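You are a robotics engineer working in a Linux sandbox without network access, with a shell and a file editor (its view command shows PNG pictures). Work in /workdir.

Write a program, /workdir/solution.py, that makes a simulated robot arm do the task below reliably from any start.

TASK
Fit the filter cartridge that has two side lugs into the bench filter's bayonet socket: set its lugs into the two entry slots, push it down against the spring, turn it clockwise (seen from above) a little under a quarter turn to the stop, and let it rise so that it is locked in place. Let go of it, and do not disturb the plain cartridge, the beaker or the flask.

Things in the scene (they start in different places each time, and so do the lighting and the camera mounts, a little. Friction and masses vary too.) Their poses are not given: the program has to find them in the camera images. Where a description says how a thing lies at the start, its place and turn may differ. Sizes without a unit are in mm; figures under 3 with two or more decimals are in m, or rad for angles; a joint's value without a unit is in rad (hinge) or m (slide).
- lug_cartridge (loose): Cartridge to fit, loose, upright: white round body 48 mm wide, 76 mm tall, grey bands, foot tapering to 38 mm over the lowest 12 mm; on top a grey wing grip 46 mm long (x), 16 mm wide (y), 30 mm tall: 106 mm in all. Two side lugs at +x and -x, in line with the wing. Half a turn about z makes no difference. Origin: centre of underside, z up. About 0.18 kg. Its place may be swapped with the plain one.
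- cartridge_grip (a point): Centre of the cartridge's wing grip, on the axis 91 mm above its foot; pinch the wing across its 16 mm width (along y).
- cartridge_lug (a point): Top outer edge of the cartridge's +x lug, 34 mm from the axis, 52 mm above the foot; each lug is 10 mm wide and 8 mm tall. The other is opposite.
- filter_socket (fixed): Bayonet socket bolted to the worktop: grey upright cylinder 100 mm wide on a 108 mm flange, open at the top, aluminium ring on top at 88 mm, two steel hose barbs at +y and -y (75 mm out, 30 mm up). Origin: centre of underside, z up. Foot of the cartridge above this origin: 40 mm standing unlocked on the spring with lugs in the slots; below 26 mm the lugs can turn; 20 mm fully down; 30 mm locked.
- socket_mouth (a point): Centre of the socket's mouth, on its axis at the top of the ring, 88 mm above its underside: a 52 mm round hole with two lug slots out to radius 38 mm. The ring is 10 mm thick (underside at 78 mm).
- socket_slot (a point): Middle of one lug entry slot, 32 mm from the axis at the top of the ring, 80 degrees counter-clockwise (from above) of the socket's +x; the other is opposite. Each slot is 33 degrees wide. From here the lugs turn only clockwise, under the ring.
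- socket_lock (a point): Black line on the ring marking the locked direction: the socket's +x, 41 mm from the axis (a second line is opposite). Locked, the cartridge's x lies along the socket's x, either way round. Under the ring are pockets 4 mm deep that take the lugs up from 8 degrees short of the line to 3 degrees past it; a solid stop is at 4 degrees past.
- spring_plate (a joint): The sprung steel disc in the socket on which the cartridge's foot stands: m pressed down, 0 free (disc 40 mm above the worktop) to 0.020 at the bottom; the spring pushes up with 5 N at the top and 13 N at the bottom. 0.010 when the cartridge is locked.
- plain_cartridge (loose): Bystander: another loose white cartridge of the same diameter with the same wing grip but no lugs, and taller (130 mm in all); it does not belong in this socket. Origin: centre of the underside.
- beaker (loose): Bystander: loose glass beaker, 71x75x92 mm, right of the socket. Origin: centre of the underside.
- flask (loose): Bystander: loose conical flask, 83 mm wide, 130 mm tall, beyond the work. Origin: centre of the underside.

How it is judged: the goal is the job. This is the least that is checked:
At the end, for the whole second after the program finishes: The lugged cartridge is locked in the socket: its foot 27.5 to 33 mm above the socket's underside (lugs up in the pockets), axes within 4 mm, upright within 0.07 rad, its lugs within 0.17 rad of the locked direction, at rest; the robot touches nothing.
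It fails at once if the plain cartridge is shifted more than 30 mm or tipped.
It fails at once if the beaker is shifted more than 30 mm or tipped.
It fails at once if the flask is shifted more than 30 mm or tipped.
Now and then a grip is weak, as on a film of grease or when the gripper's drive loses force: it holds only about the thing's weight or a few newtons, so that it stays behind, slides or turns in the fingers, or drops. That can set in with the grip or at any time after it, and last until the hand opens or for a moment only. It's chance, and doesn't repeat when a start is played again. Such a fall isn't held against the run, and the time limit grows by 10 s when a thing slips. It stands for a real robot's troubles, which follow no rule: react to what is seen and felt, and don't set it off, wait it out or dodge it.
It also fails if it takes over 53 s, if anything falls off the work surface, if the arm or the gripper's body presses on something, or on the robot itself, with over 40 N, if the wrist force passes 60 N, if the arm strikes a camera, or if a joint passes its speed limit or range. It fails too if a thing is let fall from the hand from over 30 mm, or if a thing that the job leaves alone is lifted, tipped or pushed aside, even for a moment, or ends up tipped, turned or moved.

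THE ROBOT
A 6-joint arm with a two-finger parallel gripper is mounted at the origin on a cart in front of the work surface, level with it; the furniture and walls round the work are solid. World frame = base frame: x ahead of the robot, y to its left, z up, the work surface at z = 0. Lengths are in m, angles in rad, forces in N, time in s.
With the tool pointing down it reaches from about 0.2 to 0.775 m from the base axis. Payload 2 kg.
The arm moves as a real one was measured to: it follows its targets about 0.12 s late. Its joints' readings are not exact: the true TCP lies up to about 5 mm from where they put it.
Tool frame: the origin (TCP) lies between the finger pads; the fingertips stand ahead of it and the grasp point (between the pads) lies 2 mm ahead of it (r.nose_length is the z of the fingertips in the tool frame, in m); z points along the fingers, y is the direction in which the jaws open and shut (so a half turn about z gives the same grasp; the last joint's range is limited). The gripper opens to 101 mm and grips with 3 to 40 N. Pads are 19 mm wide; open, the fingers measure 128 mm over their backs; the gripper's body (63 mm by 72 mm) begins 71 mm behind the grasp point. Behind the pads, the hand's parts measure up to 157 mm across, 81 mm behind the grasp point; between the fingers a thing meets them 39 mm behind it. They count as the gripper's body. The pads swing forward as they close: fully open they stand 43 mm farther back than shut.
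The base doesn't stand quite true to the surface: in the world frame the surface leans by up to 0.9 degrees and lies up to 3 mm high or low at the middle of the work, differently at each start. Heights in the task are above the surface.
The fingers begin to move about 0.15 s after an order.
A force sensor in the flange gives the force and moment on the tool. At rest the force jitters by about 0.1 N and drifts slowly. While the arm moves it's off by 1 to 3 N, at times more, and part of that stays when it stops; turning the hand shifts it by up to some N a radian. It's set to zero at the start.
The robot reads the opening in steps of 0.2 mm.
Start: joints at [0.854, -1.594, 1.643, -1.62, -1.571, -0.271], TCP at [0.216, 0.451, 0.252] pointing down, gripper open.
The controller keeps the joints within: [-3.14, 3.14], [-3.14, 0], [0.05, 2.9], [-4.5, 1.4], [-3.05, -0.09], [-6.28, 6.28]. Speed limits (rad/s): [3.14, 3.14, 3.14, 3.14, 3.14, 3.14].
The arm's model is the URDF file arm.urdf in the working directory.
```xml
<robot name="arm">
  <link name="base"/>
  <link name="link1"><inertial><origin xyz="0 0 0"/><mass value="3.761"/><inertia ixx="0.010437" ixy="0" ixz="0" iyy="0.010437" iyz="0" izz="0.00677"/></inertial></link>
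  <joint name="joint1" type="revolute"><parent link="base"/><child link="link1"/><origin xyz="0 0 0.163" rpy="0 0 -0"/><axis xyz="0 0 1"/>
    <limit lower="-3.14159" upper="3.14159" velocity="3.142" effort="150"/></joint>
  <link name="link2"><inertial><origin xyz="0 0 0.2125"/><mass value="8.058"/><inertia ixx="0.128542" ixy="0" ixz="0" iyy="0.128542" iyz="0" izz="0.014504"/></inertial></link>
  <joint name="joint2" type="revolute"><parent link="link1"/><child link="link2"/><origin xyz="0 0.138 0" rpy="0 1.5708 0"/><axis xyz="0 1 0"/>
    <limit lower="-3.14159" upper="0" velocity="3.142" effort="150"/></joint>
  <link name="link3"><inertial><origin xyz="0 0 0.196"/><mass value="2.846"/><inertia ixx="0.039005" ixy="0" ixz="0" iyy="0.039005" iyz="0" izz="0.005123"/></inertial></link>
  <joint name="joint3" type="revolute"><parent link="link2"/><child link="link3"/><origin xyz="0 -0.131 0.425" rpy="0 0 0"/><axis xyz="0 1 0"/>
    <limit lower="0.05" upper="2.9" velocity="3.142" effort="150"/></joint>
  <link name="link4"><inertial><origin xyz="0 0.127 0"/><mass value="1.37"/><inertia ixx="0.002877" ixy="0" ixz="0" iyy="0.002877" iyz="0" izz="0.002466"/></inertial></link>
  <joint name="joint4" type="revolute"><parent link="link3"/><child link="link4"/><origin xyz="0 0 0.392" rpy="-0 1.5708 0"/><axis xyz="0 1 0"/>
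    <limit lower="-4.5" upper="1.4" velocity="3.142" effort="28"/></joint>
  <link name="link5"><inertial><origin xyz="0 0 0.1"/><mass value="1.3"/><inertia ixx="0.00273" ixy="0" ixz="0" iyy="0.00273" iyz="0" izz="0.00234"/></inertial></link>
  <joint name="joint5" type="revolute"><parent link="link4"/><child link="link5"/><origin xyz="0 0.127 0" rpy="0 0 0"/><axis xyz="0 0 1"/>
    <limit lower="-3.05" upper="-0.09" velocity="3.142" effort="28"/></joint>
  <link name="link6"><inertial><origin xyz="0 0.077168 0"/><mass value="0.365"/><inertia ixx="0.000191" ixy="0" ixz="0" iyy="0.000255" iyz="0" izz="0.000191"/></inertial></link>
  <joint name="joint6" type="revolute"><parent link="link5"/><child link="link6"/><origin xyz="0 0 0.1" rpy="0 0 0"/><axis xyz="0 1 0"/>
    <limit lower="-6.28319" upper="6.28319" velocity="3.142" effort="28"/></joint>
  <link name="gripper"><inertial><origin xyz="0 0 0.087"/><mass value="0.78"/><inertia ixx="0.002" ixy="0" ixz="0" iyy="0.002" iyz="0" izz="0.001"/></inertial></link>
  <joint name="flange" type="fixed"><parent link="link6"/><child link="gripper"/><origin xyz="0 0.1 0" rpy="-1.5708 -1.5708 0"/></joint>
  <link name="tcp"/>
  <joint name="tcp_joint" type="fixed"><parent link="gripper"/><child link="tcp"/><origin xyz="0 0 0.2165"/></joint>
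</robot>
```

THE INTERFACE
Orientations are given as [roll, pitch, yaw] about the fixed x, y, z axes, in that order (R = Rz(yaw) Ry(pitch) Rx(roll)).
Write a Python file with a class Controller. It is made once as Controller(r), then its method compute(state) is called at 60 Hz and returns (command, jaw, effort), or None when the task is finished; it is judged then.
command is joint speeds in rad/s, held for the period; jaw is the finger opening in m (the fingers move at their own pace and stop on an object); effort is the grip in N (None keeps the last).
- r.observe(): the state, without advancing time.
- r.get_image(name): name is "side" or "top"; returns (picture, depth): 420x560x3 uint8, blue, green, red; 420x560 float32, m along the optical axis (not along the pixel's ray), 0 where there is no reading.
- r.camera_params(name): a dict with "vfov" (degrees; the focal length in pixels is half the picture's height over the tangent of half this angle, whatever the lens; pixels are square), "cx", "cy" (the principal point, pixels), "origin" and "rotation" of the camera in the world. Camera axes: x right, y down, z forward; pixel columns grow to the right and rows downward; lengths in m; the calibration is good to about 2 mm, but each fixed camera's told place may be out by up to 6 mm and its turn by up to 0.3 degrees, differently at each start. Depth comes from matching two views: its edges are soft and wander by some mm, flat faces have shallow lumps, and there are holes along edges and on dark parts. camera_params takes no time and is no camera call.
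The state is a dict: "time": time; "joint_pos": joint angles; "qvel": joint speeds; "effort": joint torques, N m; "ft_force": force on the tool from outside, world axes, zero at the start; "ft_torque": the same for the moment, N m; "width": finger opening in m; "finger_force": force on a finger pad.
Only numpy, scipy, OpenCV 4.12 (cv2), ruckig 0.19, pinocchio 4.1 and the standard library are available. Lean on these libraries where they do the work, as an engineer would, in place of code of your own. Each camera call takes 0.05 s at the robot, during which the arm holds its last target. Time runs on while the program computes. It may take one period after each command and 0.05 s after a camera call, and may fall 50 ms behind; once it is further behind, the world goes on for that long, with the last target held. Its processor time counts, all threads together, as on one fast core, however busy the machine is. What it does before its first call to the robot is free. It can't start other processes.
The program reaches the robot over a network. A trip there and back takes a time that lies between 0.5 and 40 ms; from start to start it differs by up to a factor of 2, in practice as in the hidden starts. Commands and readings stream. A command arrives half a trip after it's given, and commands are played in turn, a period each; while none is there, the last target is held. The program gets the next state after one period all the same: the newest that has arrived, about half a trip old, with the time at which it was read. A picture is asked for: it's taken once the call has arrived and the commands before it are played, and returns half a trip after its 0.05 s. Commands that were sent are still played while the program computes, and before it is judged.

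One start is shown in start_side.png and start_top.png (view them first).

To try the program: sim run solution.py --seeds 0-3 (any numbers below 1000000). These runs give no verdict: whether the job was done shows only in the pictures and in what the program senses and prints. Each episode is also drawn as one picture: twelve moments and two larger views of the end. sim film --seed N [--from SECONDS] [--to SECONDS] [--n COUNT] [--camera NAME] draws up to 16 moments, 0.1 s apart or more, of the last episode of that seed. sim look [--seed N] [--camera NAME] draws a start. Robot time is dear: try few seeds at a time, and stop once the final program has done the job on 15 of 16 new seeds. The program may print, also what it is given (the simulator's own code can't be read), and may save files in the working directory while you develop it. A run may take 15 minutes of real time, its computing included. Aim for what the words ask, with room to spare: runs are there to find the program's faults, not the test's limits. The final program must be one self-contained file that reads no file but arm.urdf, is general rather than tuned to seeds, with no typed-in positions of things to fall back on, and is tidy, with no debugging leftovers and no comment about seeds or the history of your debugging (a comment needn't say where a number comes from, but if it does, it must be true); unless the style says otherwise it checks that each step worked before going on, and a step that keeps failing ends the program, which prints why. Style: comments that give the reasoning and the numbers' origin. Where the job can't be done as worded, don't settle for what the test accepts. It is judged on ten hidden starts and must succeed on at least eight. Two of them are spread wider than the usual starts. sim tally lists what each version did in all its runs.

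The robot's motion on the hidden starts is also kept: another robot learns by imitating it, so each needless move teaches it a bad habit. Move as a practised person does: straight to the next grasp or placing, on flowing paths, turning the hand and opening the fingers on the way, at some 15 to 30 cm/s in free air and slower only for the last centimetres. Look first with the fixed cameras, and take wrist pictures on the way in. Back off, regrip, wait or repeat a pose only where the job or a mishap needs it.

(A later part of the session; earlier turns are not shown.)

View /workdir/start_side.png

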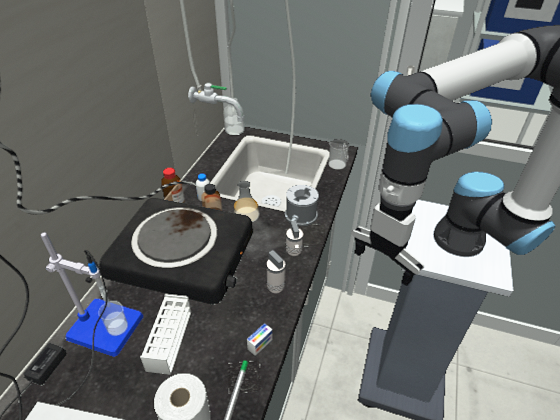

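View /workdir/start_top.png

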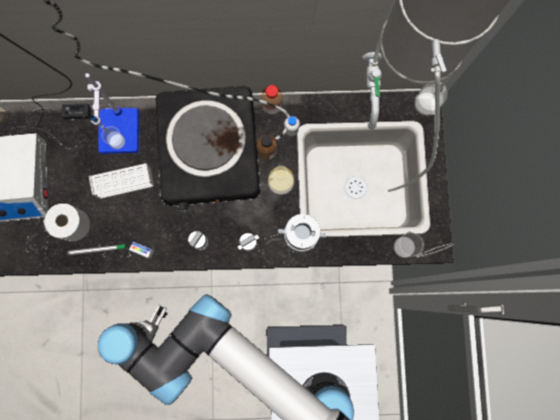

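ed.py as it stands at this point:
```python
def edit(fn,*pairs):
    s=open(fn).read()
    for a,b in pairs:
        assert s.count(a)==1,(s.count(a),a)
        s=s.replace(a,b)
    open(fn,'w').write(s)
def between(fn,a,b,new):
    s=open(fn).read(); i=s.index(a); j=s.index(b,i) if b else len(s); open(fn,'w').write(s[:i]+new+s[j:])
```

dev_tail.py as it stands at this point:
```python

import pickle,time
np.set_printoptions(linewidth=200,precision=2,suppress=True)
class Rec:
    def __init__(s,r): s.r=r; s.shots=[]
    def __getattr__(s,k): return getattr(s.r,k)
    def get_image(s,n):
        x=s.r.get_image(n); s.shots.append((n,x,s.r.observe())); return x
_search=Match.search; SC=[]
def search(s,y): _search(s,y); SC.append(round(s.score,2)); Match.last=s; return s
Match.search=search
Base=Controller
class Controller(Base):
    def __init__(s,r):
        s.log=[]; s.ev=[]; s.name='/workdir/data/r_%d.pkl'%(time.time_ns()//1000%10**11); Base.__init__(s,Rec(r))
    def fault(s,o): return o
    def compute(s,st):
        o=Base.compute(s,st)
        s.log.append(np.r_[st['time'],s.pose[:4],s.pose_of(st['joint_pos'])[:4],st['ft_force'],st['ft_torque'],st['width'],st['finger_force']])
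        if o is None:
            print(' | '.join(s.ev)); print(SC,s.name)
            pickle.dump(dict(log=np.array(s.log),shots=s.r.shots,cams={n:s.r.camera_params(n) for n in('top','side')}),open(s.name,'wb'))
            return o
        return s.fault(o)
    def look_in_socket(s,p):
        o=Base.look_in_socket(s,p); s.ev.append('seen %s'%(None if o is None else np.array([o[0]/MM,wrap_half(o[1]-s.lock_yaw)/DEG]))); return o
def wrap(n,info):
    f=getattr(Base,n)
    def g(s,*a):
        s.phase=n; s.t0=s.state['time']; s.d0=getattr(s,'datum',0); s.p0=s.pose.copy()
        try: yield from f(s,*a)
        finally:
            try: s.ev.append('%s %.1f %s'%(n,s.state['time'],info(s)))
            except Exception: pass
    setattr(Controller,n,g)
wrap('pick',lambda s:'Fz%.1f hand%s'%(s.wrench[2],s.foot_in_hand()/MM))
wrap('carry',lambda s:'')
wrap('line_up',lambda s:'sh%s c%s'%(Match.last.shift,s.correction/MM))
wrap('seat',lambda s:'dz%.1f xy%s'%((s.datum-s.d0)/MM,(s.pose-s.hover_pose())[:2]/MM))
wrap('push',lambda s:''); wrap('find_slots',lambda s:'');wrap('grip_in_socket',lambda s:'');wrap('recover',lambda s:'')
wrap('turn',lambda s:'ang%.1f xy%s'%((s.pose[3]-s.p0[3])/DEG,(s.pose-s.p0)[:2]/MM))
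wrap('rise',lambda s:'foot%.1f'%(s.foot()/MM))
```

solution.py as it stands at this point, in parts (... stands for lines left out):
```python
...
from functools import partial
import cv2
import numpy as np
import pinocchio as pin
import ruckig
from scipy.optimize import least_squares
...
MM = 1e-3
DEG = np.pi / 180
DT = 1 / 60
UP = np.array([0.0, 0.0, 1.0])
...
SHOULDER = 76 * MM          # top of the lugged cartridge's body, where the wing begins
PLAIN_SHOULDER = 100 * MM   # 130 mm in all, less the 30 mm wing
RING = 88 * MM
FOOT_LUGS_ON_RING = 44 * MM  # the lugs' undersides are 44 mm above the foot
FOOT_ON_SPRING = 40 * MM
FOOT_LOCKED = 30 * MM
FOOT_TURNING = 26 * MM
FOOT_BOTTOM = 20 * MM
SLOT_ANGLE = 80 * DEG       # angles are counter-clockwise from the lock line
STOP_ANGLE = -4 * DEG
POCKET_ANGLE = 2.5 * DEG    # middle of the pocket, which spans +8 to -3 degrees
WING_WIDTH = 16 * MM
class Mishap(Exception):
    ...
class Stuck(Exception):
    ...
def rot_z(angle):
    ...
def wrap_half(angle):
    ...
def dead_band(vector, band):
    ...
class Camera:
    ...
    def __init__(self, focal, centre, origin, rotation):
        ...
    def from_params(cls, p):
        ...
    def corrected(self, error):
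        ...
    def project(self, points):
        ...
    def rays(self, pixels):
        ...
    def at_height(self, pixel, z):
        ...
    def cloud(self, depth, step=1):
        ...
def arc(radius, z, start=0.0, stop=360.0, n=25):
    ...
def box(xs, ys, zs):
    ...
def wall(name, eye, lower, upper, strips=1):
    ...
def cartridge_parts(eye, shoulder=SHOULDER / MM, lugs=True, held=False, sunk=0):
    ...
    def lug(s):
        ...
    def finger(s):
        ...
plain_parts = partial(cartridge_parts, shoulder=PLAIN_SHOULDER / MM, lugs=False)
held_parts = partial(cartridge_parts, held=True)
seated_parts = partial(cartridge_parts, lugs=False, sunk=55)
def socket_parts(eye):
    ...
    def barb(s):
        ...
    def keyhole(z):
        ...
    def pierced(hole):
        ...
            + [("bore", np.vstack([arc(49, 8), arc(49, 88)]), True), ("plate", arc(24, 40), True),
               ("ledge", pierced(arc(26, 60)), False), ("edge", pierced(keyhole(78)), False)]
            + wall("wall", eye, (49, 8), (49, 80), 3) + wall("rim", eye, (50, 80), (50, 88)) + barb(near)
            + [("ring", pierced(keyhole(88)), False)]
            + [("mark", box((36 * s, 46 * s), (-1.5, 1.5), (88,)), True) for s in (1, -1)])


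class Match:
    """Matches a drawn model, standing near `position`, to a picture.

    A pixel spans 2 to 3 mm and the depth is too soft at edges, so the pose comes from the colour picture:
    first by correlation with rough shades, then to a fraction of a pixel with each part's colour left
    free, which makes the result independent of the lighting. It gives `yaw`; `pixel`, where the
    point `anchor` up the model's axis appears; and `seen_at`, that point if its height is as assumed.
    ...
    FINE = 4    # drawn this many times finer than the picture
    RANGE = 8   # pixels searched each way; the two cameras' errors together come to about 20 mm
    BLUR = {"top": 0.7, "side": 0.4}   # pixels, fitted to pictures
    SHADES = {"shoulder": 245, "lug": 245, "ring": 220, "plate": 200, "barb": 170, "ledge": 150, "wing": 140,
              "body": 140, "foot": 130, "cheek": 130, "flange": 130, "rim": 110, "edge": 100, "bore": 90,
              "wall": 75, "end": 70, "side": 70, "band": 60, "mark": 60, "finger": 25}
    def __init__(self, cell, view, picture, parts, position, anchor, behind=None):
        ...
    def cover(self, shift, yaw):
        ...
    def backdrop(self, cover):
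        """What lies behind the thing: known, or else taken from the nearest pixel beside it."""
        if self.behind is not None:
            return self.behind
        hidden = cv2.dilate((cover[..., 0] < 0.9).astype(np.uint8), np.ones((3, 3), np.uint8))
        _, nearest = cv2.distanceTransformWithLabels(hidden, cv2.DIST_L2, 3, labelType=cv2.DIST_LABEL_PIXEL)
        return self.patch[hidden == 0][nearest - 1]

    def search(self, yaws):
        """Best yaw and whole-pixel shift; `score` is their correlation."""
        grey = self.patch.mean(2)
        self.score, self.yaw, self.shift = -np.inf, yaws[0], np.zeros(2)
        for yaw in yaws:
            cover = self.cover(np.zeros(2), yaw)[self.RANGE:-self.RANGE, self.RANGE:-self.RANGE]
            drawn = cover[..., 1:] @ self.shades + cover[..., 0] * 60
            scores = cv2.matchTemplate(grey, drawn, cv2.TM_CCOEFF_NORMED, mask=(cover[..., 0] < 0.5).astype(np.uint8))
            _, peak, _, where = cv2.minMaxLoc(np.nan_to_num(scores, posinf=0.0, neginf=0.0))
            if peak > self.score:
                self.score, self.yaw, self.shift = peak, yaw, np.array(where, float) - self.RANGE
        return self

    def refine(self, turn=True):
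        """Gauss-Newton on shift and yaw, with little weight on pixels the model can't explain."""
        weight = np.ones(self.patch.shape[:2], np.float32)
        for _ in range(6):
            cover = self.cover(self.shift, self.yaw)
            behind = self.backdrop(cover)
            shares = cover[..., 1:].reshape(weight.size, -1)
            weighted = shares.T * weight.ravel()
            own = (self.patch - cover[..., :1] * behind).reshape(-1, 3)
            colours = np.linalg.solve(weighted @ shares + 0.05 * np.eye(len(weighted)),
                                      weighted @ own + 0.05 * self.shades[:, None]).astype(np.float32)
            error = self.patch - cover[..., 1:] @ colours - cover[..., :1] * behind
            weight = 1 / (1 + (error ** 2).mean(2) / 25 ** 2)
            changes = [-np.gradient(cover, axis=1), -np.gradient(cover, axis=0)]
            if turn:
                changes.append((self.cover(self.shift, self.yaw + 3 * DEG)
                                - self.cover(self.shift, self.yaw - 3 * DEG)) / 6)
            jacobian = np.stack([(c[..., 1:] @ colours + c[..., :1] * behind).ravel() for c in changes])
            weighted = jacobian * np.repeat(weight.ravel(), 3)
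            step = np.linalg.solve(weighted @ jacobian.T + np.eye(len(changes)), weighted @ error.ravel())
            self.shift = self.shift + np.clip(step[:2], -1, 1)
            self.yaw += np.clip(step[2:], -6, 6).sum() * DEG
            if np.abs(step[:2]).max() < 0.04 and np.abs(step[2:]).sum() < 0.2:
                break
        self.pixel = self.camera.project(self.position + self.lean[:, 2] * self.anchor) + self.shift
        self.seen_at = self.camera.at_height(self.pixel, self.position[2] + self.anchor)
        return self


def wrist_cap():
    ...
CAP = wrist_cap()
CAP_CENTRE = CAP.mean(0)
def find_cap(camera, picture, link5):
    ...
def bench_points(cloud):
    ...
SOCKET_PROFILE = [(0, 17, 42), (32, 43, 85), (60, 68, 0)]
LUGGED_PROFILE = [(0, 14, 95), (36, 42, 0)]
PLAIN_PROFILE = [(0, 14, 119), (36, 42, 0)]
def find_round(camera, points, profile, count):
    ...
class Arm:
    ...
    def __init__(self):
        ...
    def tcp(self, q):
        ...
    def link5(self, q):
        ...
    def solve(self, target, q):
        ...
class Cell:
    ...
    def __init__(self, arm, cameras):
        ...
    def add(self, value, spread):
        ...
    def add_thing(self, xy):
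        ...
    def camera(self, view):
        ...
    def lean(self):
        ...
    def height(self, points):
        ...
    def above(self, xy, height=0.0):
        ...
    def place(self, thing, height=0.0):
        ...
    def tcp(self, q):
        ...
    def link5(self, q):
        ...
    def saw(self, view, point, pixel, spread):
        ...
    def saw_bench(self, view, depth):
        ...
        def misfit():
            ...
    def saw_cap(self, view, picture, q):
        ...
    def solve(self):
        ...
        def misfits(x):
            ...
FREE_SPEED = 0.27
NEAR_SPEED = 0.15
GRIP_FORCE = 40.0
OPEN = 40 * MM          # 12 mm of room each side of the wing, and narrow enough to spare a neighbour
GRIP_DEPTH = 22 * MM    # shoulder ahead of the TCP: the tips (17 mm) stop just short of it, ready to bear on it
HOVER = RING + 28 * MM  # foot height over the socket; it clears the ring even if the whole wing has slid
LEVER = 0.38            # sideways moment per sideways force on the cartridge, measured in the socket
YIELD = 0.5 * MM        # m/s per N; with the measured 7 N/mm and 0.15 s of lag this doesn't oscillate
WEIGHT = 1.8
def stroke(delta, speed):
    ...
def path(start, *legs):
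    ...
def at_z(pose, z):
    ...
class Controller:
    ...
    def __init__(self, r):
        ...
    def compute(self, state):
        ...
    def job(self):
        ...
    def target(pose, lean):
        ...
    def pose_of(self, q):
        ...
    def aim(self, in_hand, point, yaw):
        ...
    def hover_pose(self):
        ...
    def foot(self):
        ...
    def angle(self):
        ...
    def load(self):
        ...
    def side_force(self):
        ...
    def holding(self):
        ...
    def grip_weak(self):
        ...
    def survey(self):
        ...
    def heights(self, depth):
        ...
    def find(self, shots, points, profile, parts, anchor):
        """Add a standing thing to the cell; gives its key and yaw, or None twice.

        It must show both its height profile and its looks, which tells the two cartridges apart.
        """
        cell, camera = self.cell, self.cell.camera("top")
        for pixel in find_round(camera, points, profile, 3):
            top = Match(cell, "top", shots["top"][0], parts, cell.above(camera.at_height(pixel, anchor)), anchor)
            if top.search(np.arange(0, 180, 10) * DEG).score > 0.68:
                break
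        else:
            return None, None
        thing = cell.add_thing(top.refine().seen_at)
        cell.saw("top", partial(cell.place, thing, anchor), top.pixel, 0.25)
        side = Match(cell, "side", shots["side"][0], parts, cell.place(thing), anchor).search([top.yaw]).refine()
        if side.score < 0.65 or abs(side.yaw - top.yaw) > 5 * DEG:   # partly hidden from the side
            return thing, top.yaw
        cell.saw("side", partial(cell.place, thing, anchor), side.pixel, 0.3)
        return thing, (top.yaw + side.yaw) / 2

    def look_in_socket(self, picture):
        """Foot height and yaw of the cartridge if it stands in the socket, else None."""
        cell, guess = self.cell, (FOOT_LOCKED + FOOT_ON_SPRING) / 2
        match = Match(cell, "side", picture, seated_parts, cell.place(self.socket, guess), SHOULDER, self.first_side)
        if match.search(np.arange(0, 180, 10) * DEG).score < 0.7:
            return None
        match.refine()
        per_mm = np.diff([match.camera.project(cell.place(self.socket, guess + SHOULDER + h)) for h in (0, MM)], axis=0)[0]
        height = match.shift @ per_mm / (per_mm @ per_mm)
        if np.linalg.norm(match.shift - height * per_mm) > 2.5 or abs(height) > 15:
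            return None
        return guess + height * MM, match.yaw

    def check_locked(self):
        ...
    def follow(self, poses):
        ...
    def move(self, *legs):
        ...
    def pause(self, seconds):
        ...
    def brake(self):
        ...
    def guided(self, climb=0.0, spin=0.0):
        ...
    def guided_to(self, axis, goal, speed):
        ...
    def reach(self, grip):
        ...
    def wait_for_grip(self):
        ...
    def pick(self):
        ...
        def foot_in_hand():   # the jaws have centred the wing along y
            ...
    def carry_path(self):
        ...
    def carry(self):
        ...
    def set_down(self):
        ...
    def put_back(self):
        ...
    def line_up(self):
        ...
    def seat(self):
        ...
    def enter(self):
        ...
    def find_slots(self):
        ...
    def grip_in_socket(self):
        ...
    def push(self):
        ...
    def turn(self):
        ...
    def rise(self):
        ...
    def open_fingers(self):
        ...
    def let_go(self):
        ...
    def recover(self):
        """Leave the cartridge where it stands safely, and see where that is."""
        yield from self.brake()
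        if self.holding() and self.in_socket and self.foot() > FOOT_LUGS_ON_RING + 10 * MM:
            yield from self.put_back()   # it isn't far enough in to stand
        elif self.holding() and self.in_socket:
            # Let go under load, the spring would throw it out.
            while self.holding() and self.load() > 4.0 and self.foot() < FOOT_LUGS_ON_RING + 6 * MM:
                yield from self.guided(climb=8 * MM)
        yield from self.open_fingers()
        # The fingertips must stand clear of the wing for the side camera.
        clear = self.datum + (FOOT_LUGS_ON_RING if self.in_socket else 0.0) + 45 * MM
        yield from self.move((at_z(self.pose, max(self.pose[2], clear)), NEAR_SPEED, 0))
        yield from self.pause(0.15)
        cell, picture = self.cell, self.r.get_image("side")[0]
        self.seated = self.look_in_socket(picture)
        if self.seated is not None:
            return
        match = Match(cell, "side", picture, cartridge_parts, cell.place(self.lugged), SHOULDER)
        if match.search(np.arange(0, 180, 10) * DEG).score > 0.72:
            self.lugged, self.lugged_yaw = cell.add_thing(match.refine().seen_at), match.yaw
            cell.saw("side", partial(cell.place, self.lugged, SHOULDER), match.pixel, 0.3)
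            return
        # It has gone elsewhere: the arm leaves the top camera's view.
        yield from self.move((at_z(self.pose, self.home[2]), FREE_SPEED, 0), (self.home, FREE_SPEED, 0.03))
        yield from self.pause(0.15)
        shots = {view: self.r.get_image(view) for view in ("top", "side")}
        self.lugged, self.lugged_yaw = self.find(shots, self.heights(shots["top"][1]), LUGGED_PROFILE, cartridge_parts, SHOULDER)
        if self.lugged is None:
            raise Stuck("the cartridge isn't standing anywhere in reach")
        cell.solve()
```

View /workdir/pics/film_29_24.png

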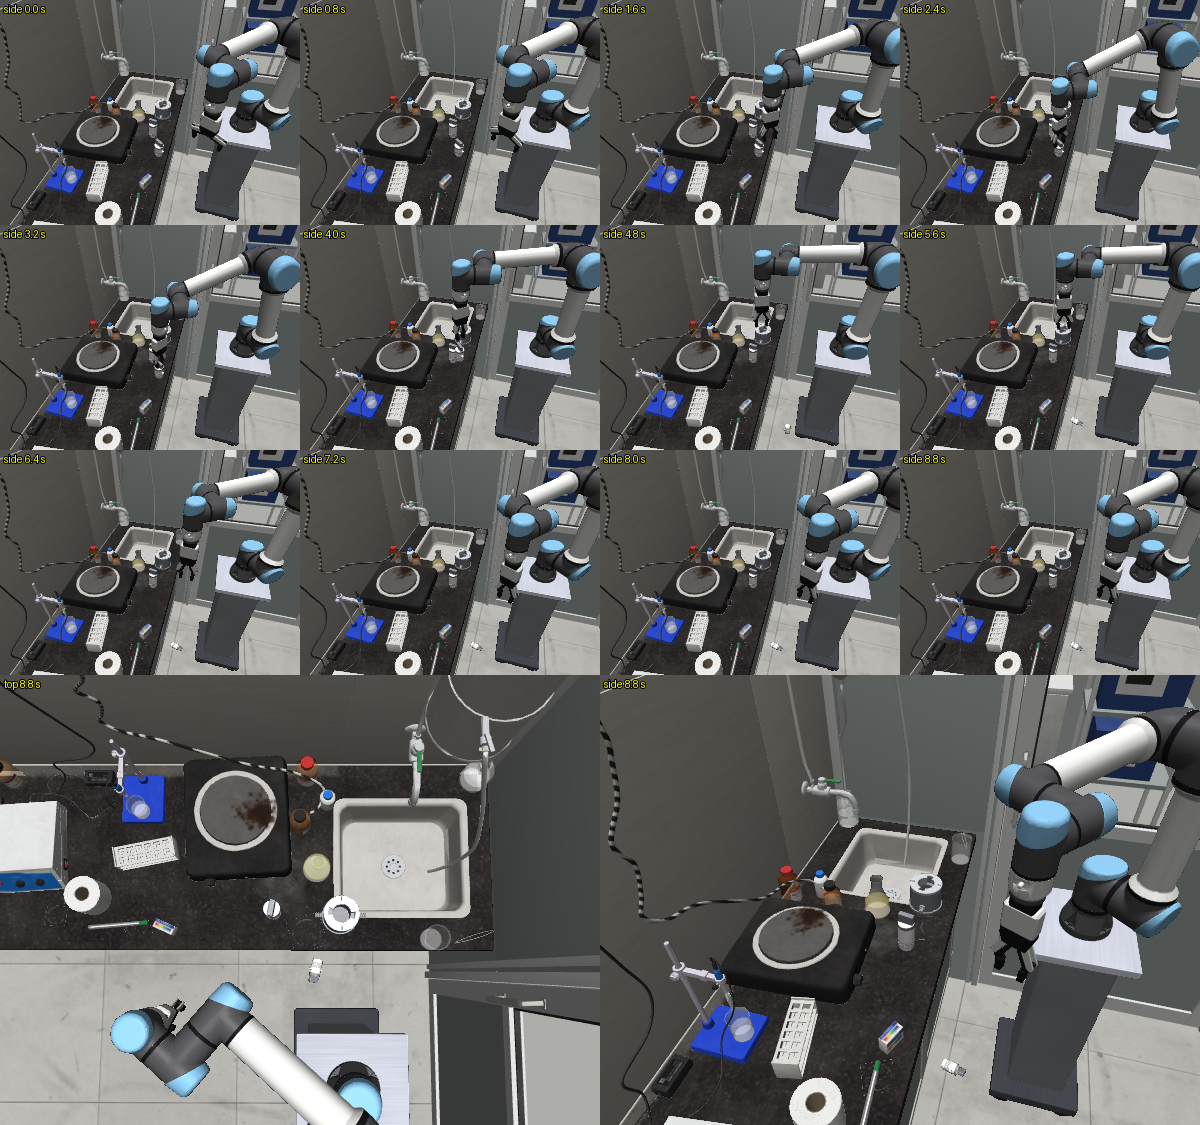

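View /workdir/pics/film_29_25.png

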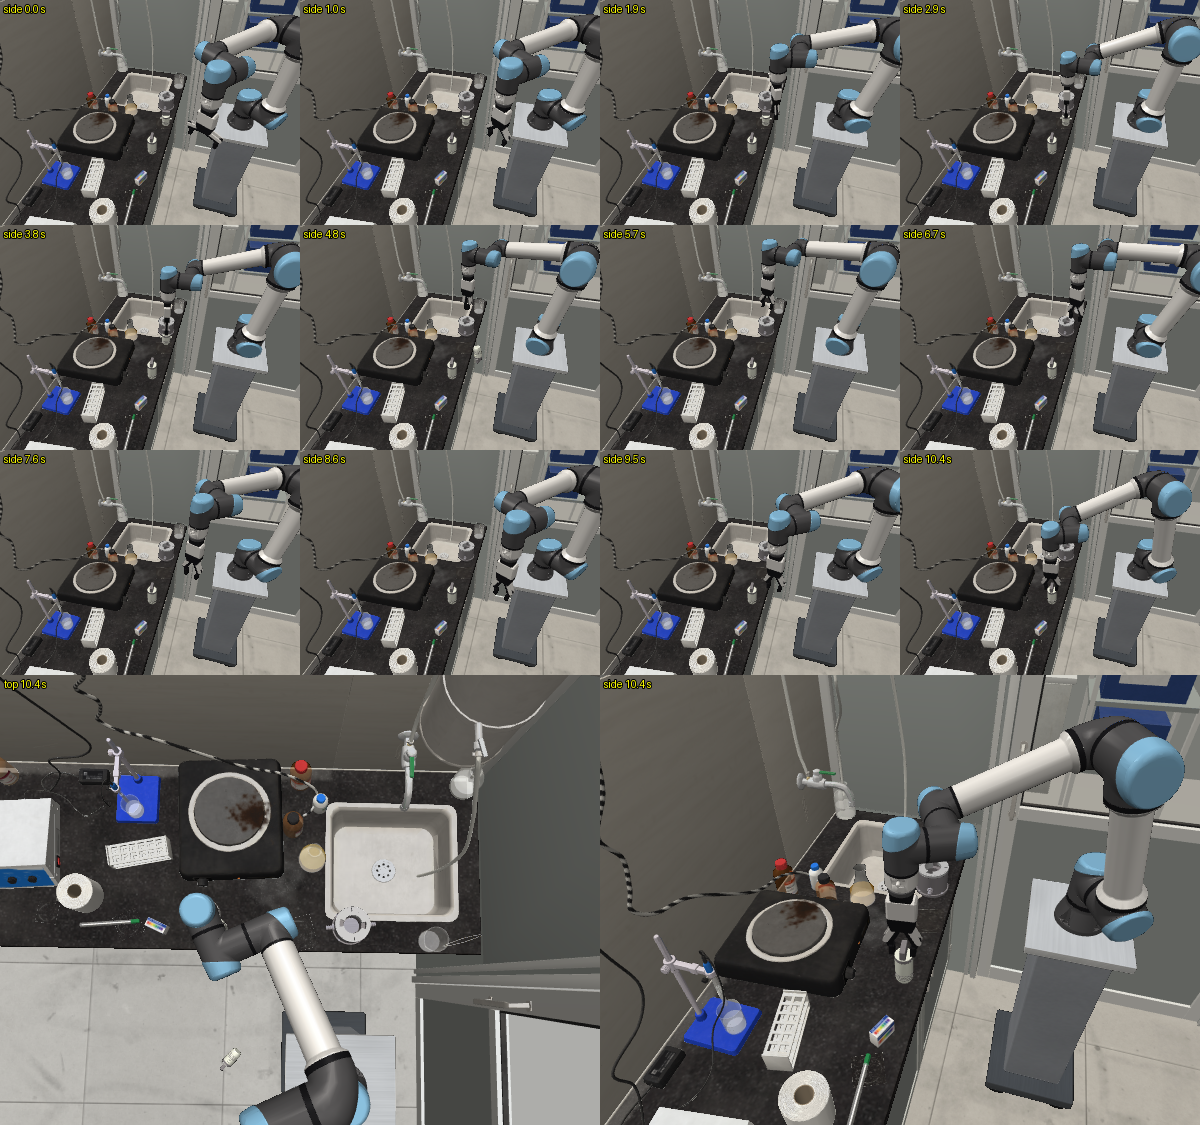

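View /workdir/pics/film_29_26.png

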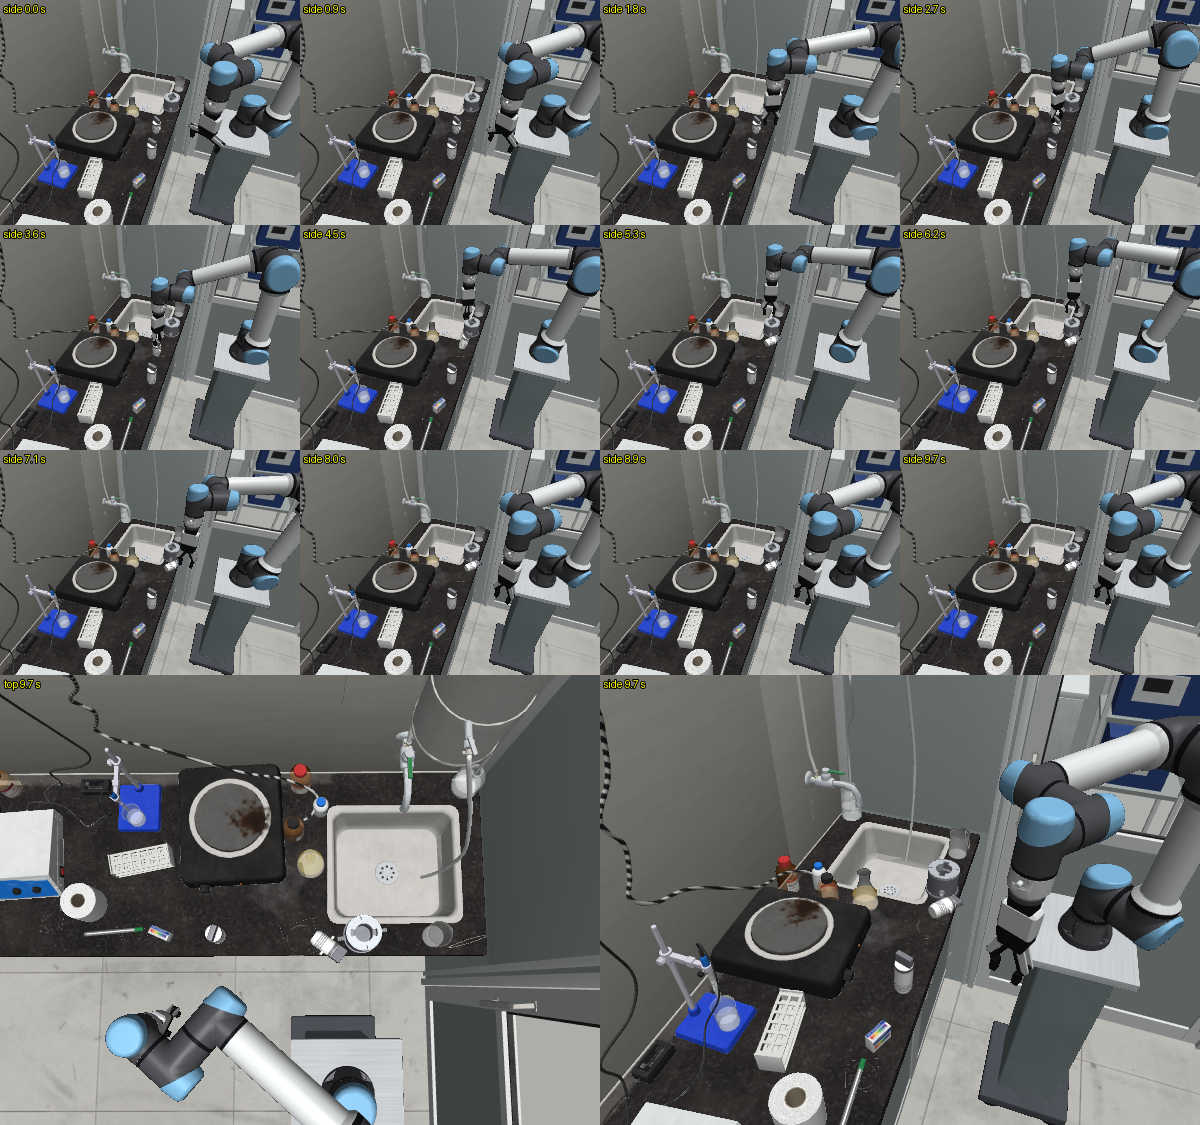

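```bash
cd /workdir; python3 - <<'E'
from ed import *
f='part1.py'
edit(f,('''        self.pixel = self.camera.project(''','''        own = cover[..., 0] < 0.5
        self.score = np.corrcoef(self.rough(cover)[own], self.patch.mean(2)[own])[0, 1]
        self.pixel = self.camera.project('''))
between(f,"    def search(self","    def refine(self",'''    def rough(self, cover):
        return cover[..., 1:] @ self.shades + cover[..., 0] * 60

    def search(self, yaws):
        """The best of the yaws, and the best whole-pixel shift."""
        grey, best = self.patch.mean(2), -np.inf
        for yaw in yaws:
            cover = self.cover(np.zeros(2), yaw)[self.RANGE:-self.RANGE, self.RANGE:-self.RANGE]
            scores = cv2.matchTemplate(grey, self.rough(cover), cv2.TM_CCOEFF_NORMED,
                                       mask=(cover[..., 0] < 0.5).astype(np.uint8))
            _, peak, _, where = cv2.minMaxLoc(np.nan_to_num(scores, posinf=0.0, neginf=0.0))
            if peak > best:
                best, self.yaw, self.shift = peak, yaw, np.array(where, float) - self.RANGE
        return self

''')
E
cat part1.py part2.py > solution.py
cat > t4.py <<'E'
import solution as S
from solution import *
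import pickle,glob
np.set_printoptions(linewidth=200,precision=2,suppress=True)
class R:
    def __init__(s,d): s.d=d
    def observe(s): return s.d['shots'][0][2]
    def camera_params(s,n): return s.d['cams'][n]
    def get_image(s,n): return s.d['shots'][n=='side'][1]
Y=np.arange(0,180,10)*DEG; rows=[];rows2=[];CAP0=S.CAP.copy(); cz=[]
for fn in sorted(glob.glob('data/r_*')):
    d=pickle.load(open(fn,'rb')); r=R(d); c=Controller(r); c.survey(); cell=c.cell; cam=cell.camera('top'); P=c.heights(r.get_image('top')[1]); top=r.get_image('top')[0]; side=r.get_image('side')[0]
    row=[]
    for th,parts,anc in((c.socket,socket_parts,RING),(c.lugged,cartridge_parts,SHOULDER),(6,plain_parts,PLAIN_SHOULDER)):
        u=cam.project(cell.place(th,anc)); v,uu=np.mgrid[:420,:560]; m=np.hypot(uu-u[0],v-u[1])<4.8
        row+=[np.nanmean(P[...,2][m])/MM]+[Match(cell,vw,im,parts,cell.place(th),anc).search(Y).refine().score for vw,im in(('top',top),('side',side))]
    row+=[Match(cell,vw,im,cartridge_parts,cell.place(6,.012),SHOULDER).search(Y).refine().score for vw,im in(('top',top),('side',side))]
    row+=[Match(cell,'side',side,seated_parts,cell.place(c.socket,.035),SHOULDER,side).search(Y).refine().score,Match(cell,'side',d['shots'][-1][1][0],seated_parts,cell.place(c.socket,.035),SHOULDER,side).search(Y).refine().score]
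    q=r.observe()['joint_pos']; dz=(cell.tcp(q).translation-c.arm.tcp(q).translation)/MM
    print(np.array(row),dz,len(cell.sightings),(cell.value[c.socket]).round(2),cell.value[c.lugged].round(2),cell.value[6].round(2)); rows.append(np.r_[row,dz])
print(np.min(rows,0),'\n',np.max(rows,0),'\n',np.mean(rows,0))
E
OMP_NUM_THREADS=1 python3 t4.py
```

```text
Traceback (most recent call last):
  File "/workdir/t4.py", line 12, in <module>
    d=pickle.load(open(fn,'rb')); r=R(d); c=Controller(r); c.survey(); cell=c.cell; cam=cell.camera('top'); P=c.heights(r.get_image('top')[1]); top=r.get_image('top')[0]; side=r.get_image('side')[0]
                                                           ~~~~~~~~^^
  File "/workdir/solution.py", line 614, in survey
    self.socket, self.lock_yaw = self.find(shots, points, SOCKET_PROFILE, socket_parts, RING)
                                 ~~~~~~~~~^^^^^^^^^^^^^^^^^^^^^^^^^^^^^^^^^^^^^^^^^^^^^^^^^^^
  File "/workdir/solution.py", line 641, in find
    if top.search(np.arange(0, 180, 10) * DEG).score > 0.68:
       ^^^^^^^^^^^^^^^^^^^^^^^^^^^^^^^^^^^^^^^^^^^^^
AttributeError: 'Match' object has no attribute 'score'
```

```bash
cd /workdir; python3 - <<'E'
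from ed import *
f='part2.py'
edit(f,("if top.search(np.arange(0, 180, 10) * DEG).score > 0.68:","if top.search(ANY_YAW).refine().score > 0.68:"),("top.refine().seen_at","top.seen_at"),
('''        if match.search(np.arange(0, 180, 10) * DEG).score < 0.7:
            return None
        match.refine()
''','''        if match.search(ANY_YAW).refine().score < 0.7:
            return None
'''),("match.search(np.arange(0, 180, 10) * DEG).score > 0.72","match.search(ANY_YAW).refine().score > 0.72"),("match.refine().seen_at","match.seen_at"))
edit('part1.py',("class Match:","ANY_YAW = np.arange(0, 180, 10) * DEG\n\n\nclass Match:"))
edit('dev_tail.py',("_search=Match.search","_search=Match.refine"),("def search(s,y): _search(s,y); SC.append(round(s.score,2))","def search(s,**k): _search(s,**k); SC.append(round(float(s.score),2))"),("Match.search=search","Match.refine=search"))
E
cat part1.py part2.py > solution.py; OMP_NUM_THREADS=1 python3 t4.py
```

```text
[ 35.01   0.89   0.95  91.49   0.9    0.91 119.5    0.89   0.79   0.6    0.71   0.46   0.92] [0.18 0.01 1.11] 10 [ 0.44 -0.05] [0.45 0.25] [0.48 0.17]
[ 35.14   0.92   0.94  92.55   0.95   0.94 116.71   0.96   0.93   0.68   0.77   0.42   0.95] [-0.54 -0.12 -0.89] 10 [ 0.46 -0.05] [0.5 0.3] [0.44 0.23]
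[ 38.15   0.93   0.91  90.74   0.93   0.84 118.43   0.95   0.79   0.61   0.79   0.38   0.89] [ 0.4   0.09 -0.05] 10 [ 0.45 -0.03] [0.5  0.29] [0.44 0.19]
[ 39.36   0.92   0.95  93.28   0.96   0.94 120.99   0.96   0.93   0.65   0.93   0.38   0.94] [ 0.   -0.08 -0.27] 10 [ 0.45 -0.04] [0.51 0.43] [0.48 0.21]
[ 42.74   0.89   0.95  90.25   0.96   0.93 117.09   0.94   0.91   0.64   0.77   0.59   0.9 ] [0.17 0.06 0.81] 10 [0.44 0.05] [0.52 0.37] [0.48 0.24]
[ 39.92   0.91   0.94  95.47   0.96   0.95 109.09   0.95   0.93   0.73   0.82   0.45   0.91] [0.35 0.18 0.9 ] 10 [0.47 0.01] [0.48 0.46] [0.45 0.26]
[ 37.9    0.9    0.89  93.52   0.96   0.84 116.96   0.97   0.78   0.82   0.54   0.57   0.88] [0.25 0.09 0.92] 10 [ 0.44 -0.01] [0.46 0.17] [0.49 0.41]
[ 40.48   0.92   0.94  95.96   0.96   0.94 119.18   0.95   0.93   0.64   0.92   0.54   0.93] [-0.56  0.06 -1.1 ] 10 [0.47 0.01] [0.44 0.24] [0.46 0.41]
[ 38.11   0.92   0.95  91.28   0.95   0.95 117.44   0.97   0.9    0.69   0.87   0.56   0.91] [-0.2   0.08 -0.27] 10 [0.45 0.01] [0.44 0.39] [0.52 0.19]
[ 37.39   0.9    0.93  86.22   0.92   0.89 118.95   0.89   0.86   0.64   0.74   0.54   0.88] [ 0.13 -0.12  0.7 ] 10 [ 0.48 -0.  ] [0.51 0.3 ] [0.5  0.18]
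[ 38.32   0.9    0.86  90.86   0.94   0.96 120.09   0.94   0.93   0.82   0.71   0.37   0.89] [-0.65  0.31  0.6 ] 10 [0.5  0.08] [0.5 0.2] [0.51 0.41]
[ 35.97   0.86   0.94  95.51   0.82   0.9  122.02   0.84   0.9    0.54   0.78   0.54   0.87] [-0.15 -0.08 -0.13] 10 [ 0.46 -0.02] [0.54 0.18] [0.48 0.33]
[ 43.54   0.9    0.96  93.46   0.97   0.92 119.52   0.85   0.96   0.5    0.94   0.54   0.95] [ 0.67 -0.22  1.55] 10 [ 0.45 -0.02] [0.51 0.22] [0.51 0.34]
[37.11  0.86  0.93 85.39  0.92  0.81 93.52  0.86  0.68  0.9   0.81  0.53  0.91] [0.22 0.58 1.46] 10 [ 0.47 -0.02] [0.47 0.3 ] [0.47 0.31]
[ 42.57   0.86   0.96  94.4    0.89   0.93 116.65   0.89   0.94   0.75   0.92   0.45   0.91] [-0.54  0.23  0.18] 10 [ 0.45 -0.05] [0.44 0.32] [0.47 0.43]
[ 39.75   0.92   0.84  96.05   0.95   0.76 115.79   0.98   0.73   0.76   0.58   0.51   0.82] [-0.3  -0.04 -0.21] 10 [0.45 0.01] [0.47 0.42] [0.5  0.22]
[ 40.87   0.84   0.94  98.12   0.88   0.91 117.18   0.88   0.91   0.52   0.78   0.49   0.47] [-0.61 -0.07 -0.5 ] 10 [ 0.45 -0.05] [0.48 0.19] [0.45 0.37]
[ 39.1    0.84   0.93  90.77   0.79   0.88 114.71   0.75   0.87   0.45   0.71   0.51   0.51] [-0.26 -0.06  0.25] 10 [0.49 0.03] [0.44 0.35] [0.5  0.23]
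[ 38.93   0.94   0.94  94.81   0.92   0.86 117.86   0.95   0.9    0.85   0.81   0.56   0.9 ] [0.04 0.05 0.99] 10 [0.45 0.03] [0.5  0.36] [0.48 0.46]
[35.01  0.84  0.84 85.39  0.79  0.76 93.52  0.75  0.68  0.45  0.54  0.37  0.47 -0.65 -0.22 -1.1 ] 
 [ 43.54   0.94   0.96  98.12   0.97   0.96 122.02   0.98   0.96   0.9    0.94   0.59   0.95   0.67   0.58   1.55] 
 [ 38.97   0.9    0.93  92.64   0.92   0.9  116.4    0.91   0.87   0.67   0.78   0.49   0.86  -0.07   0.05   0.32]
```

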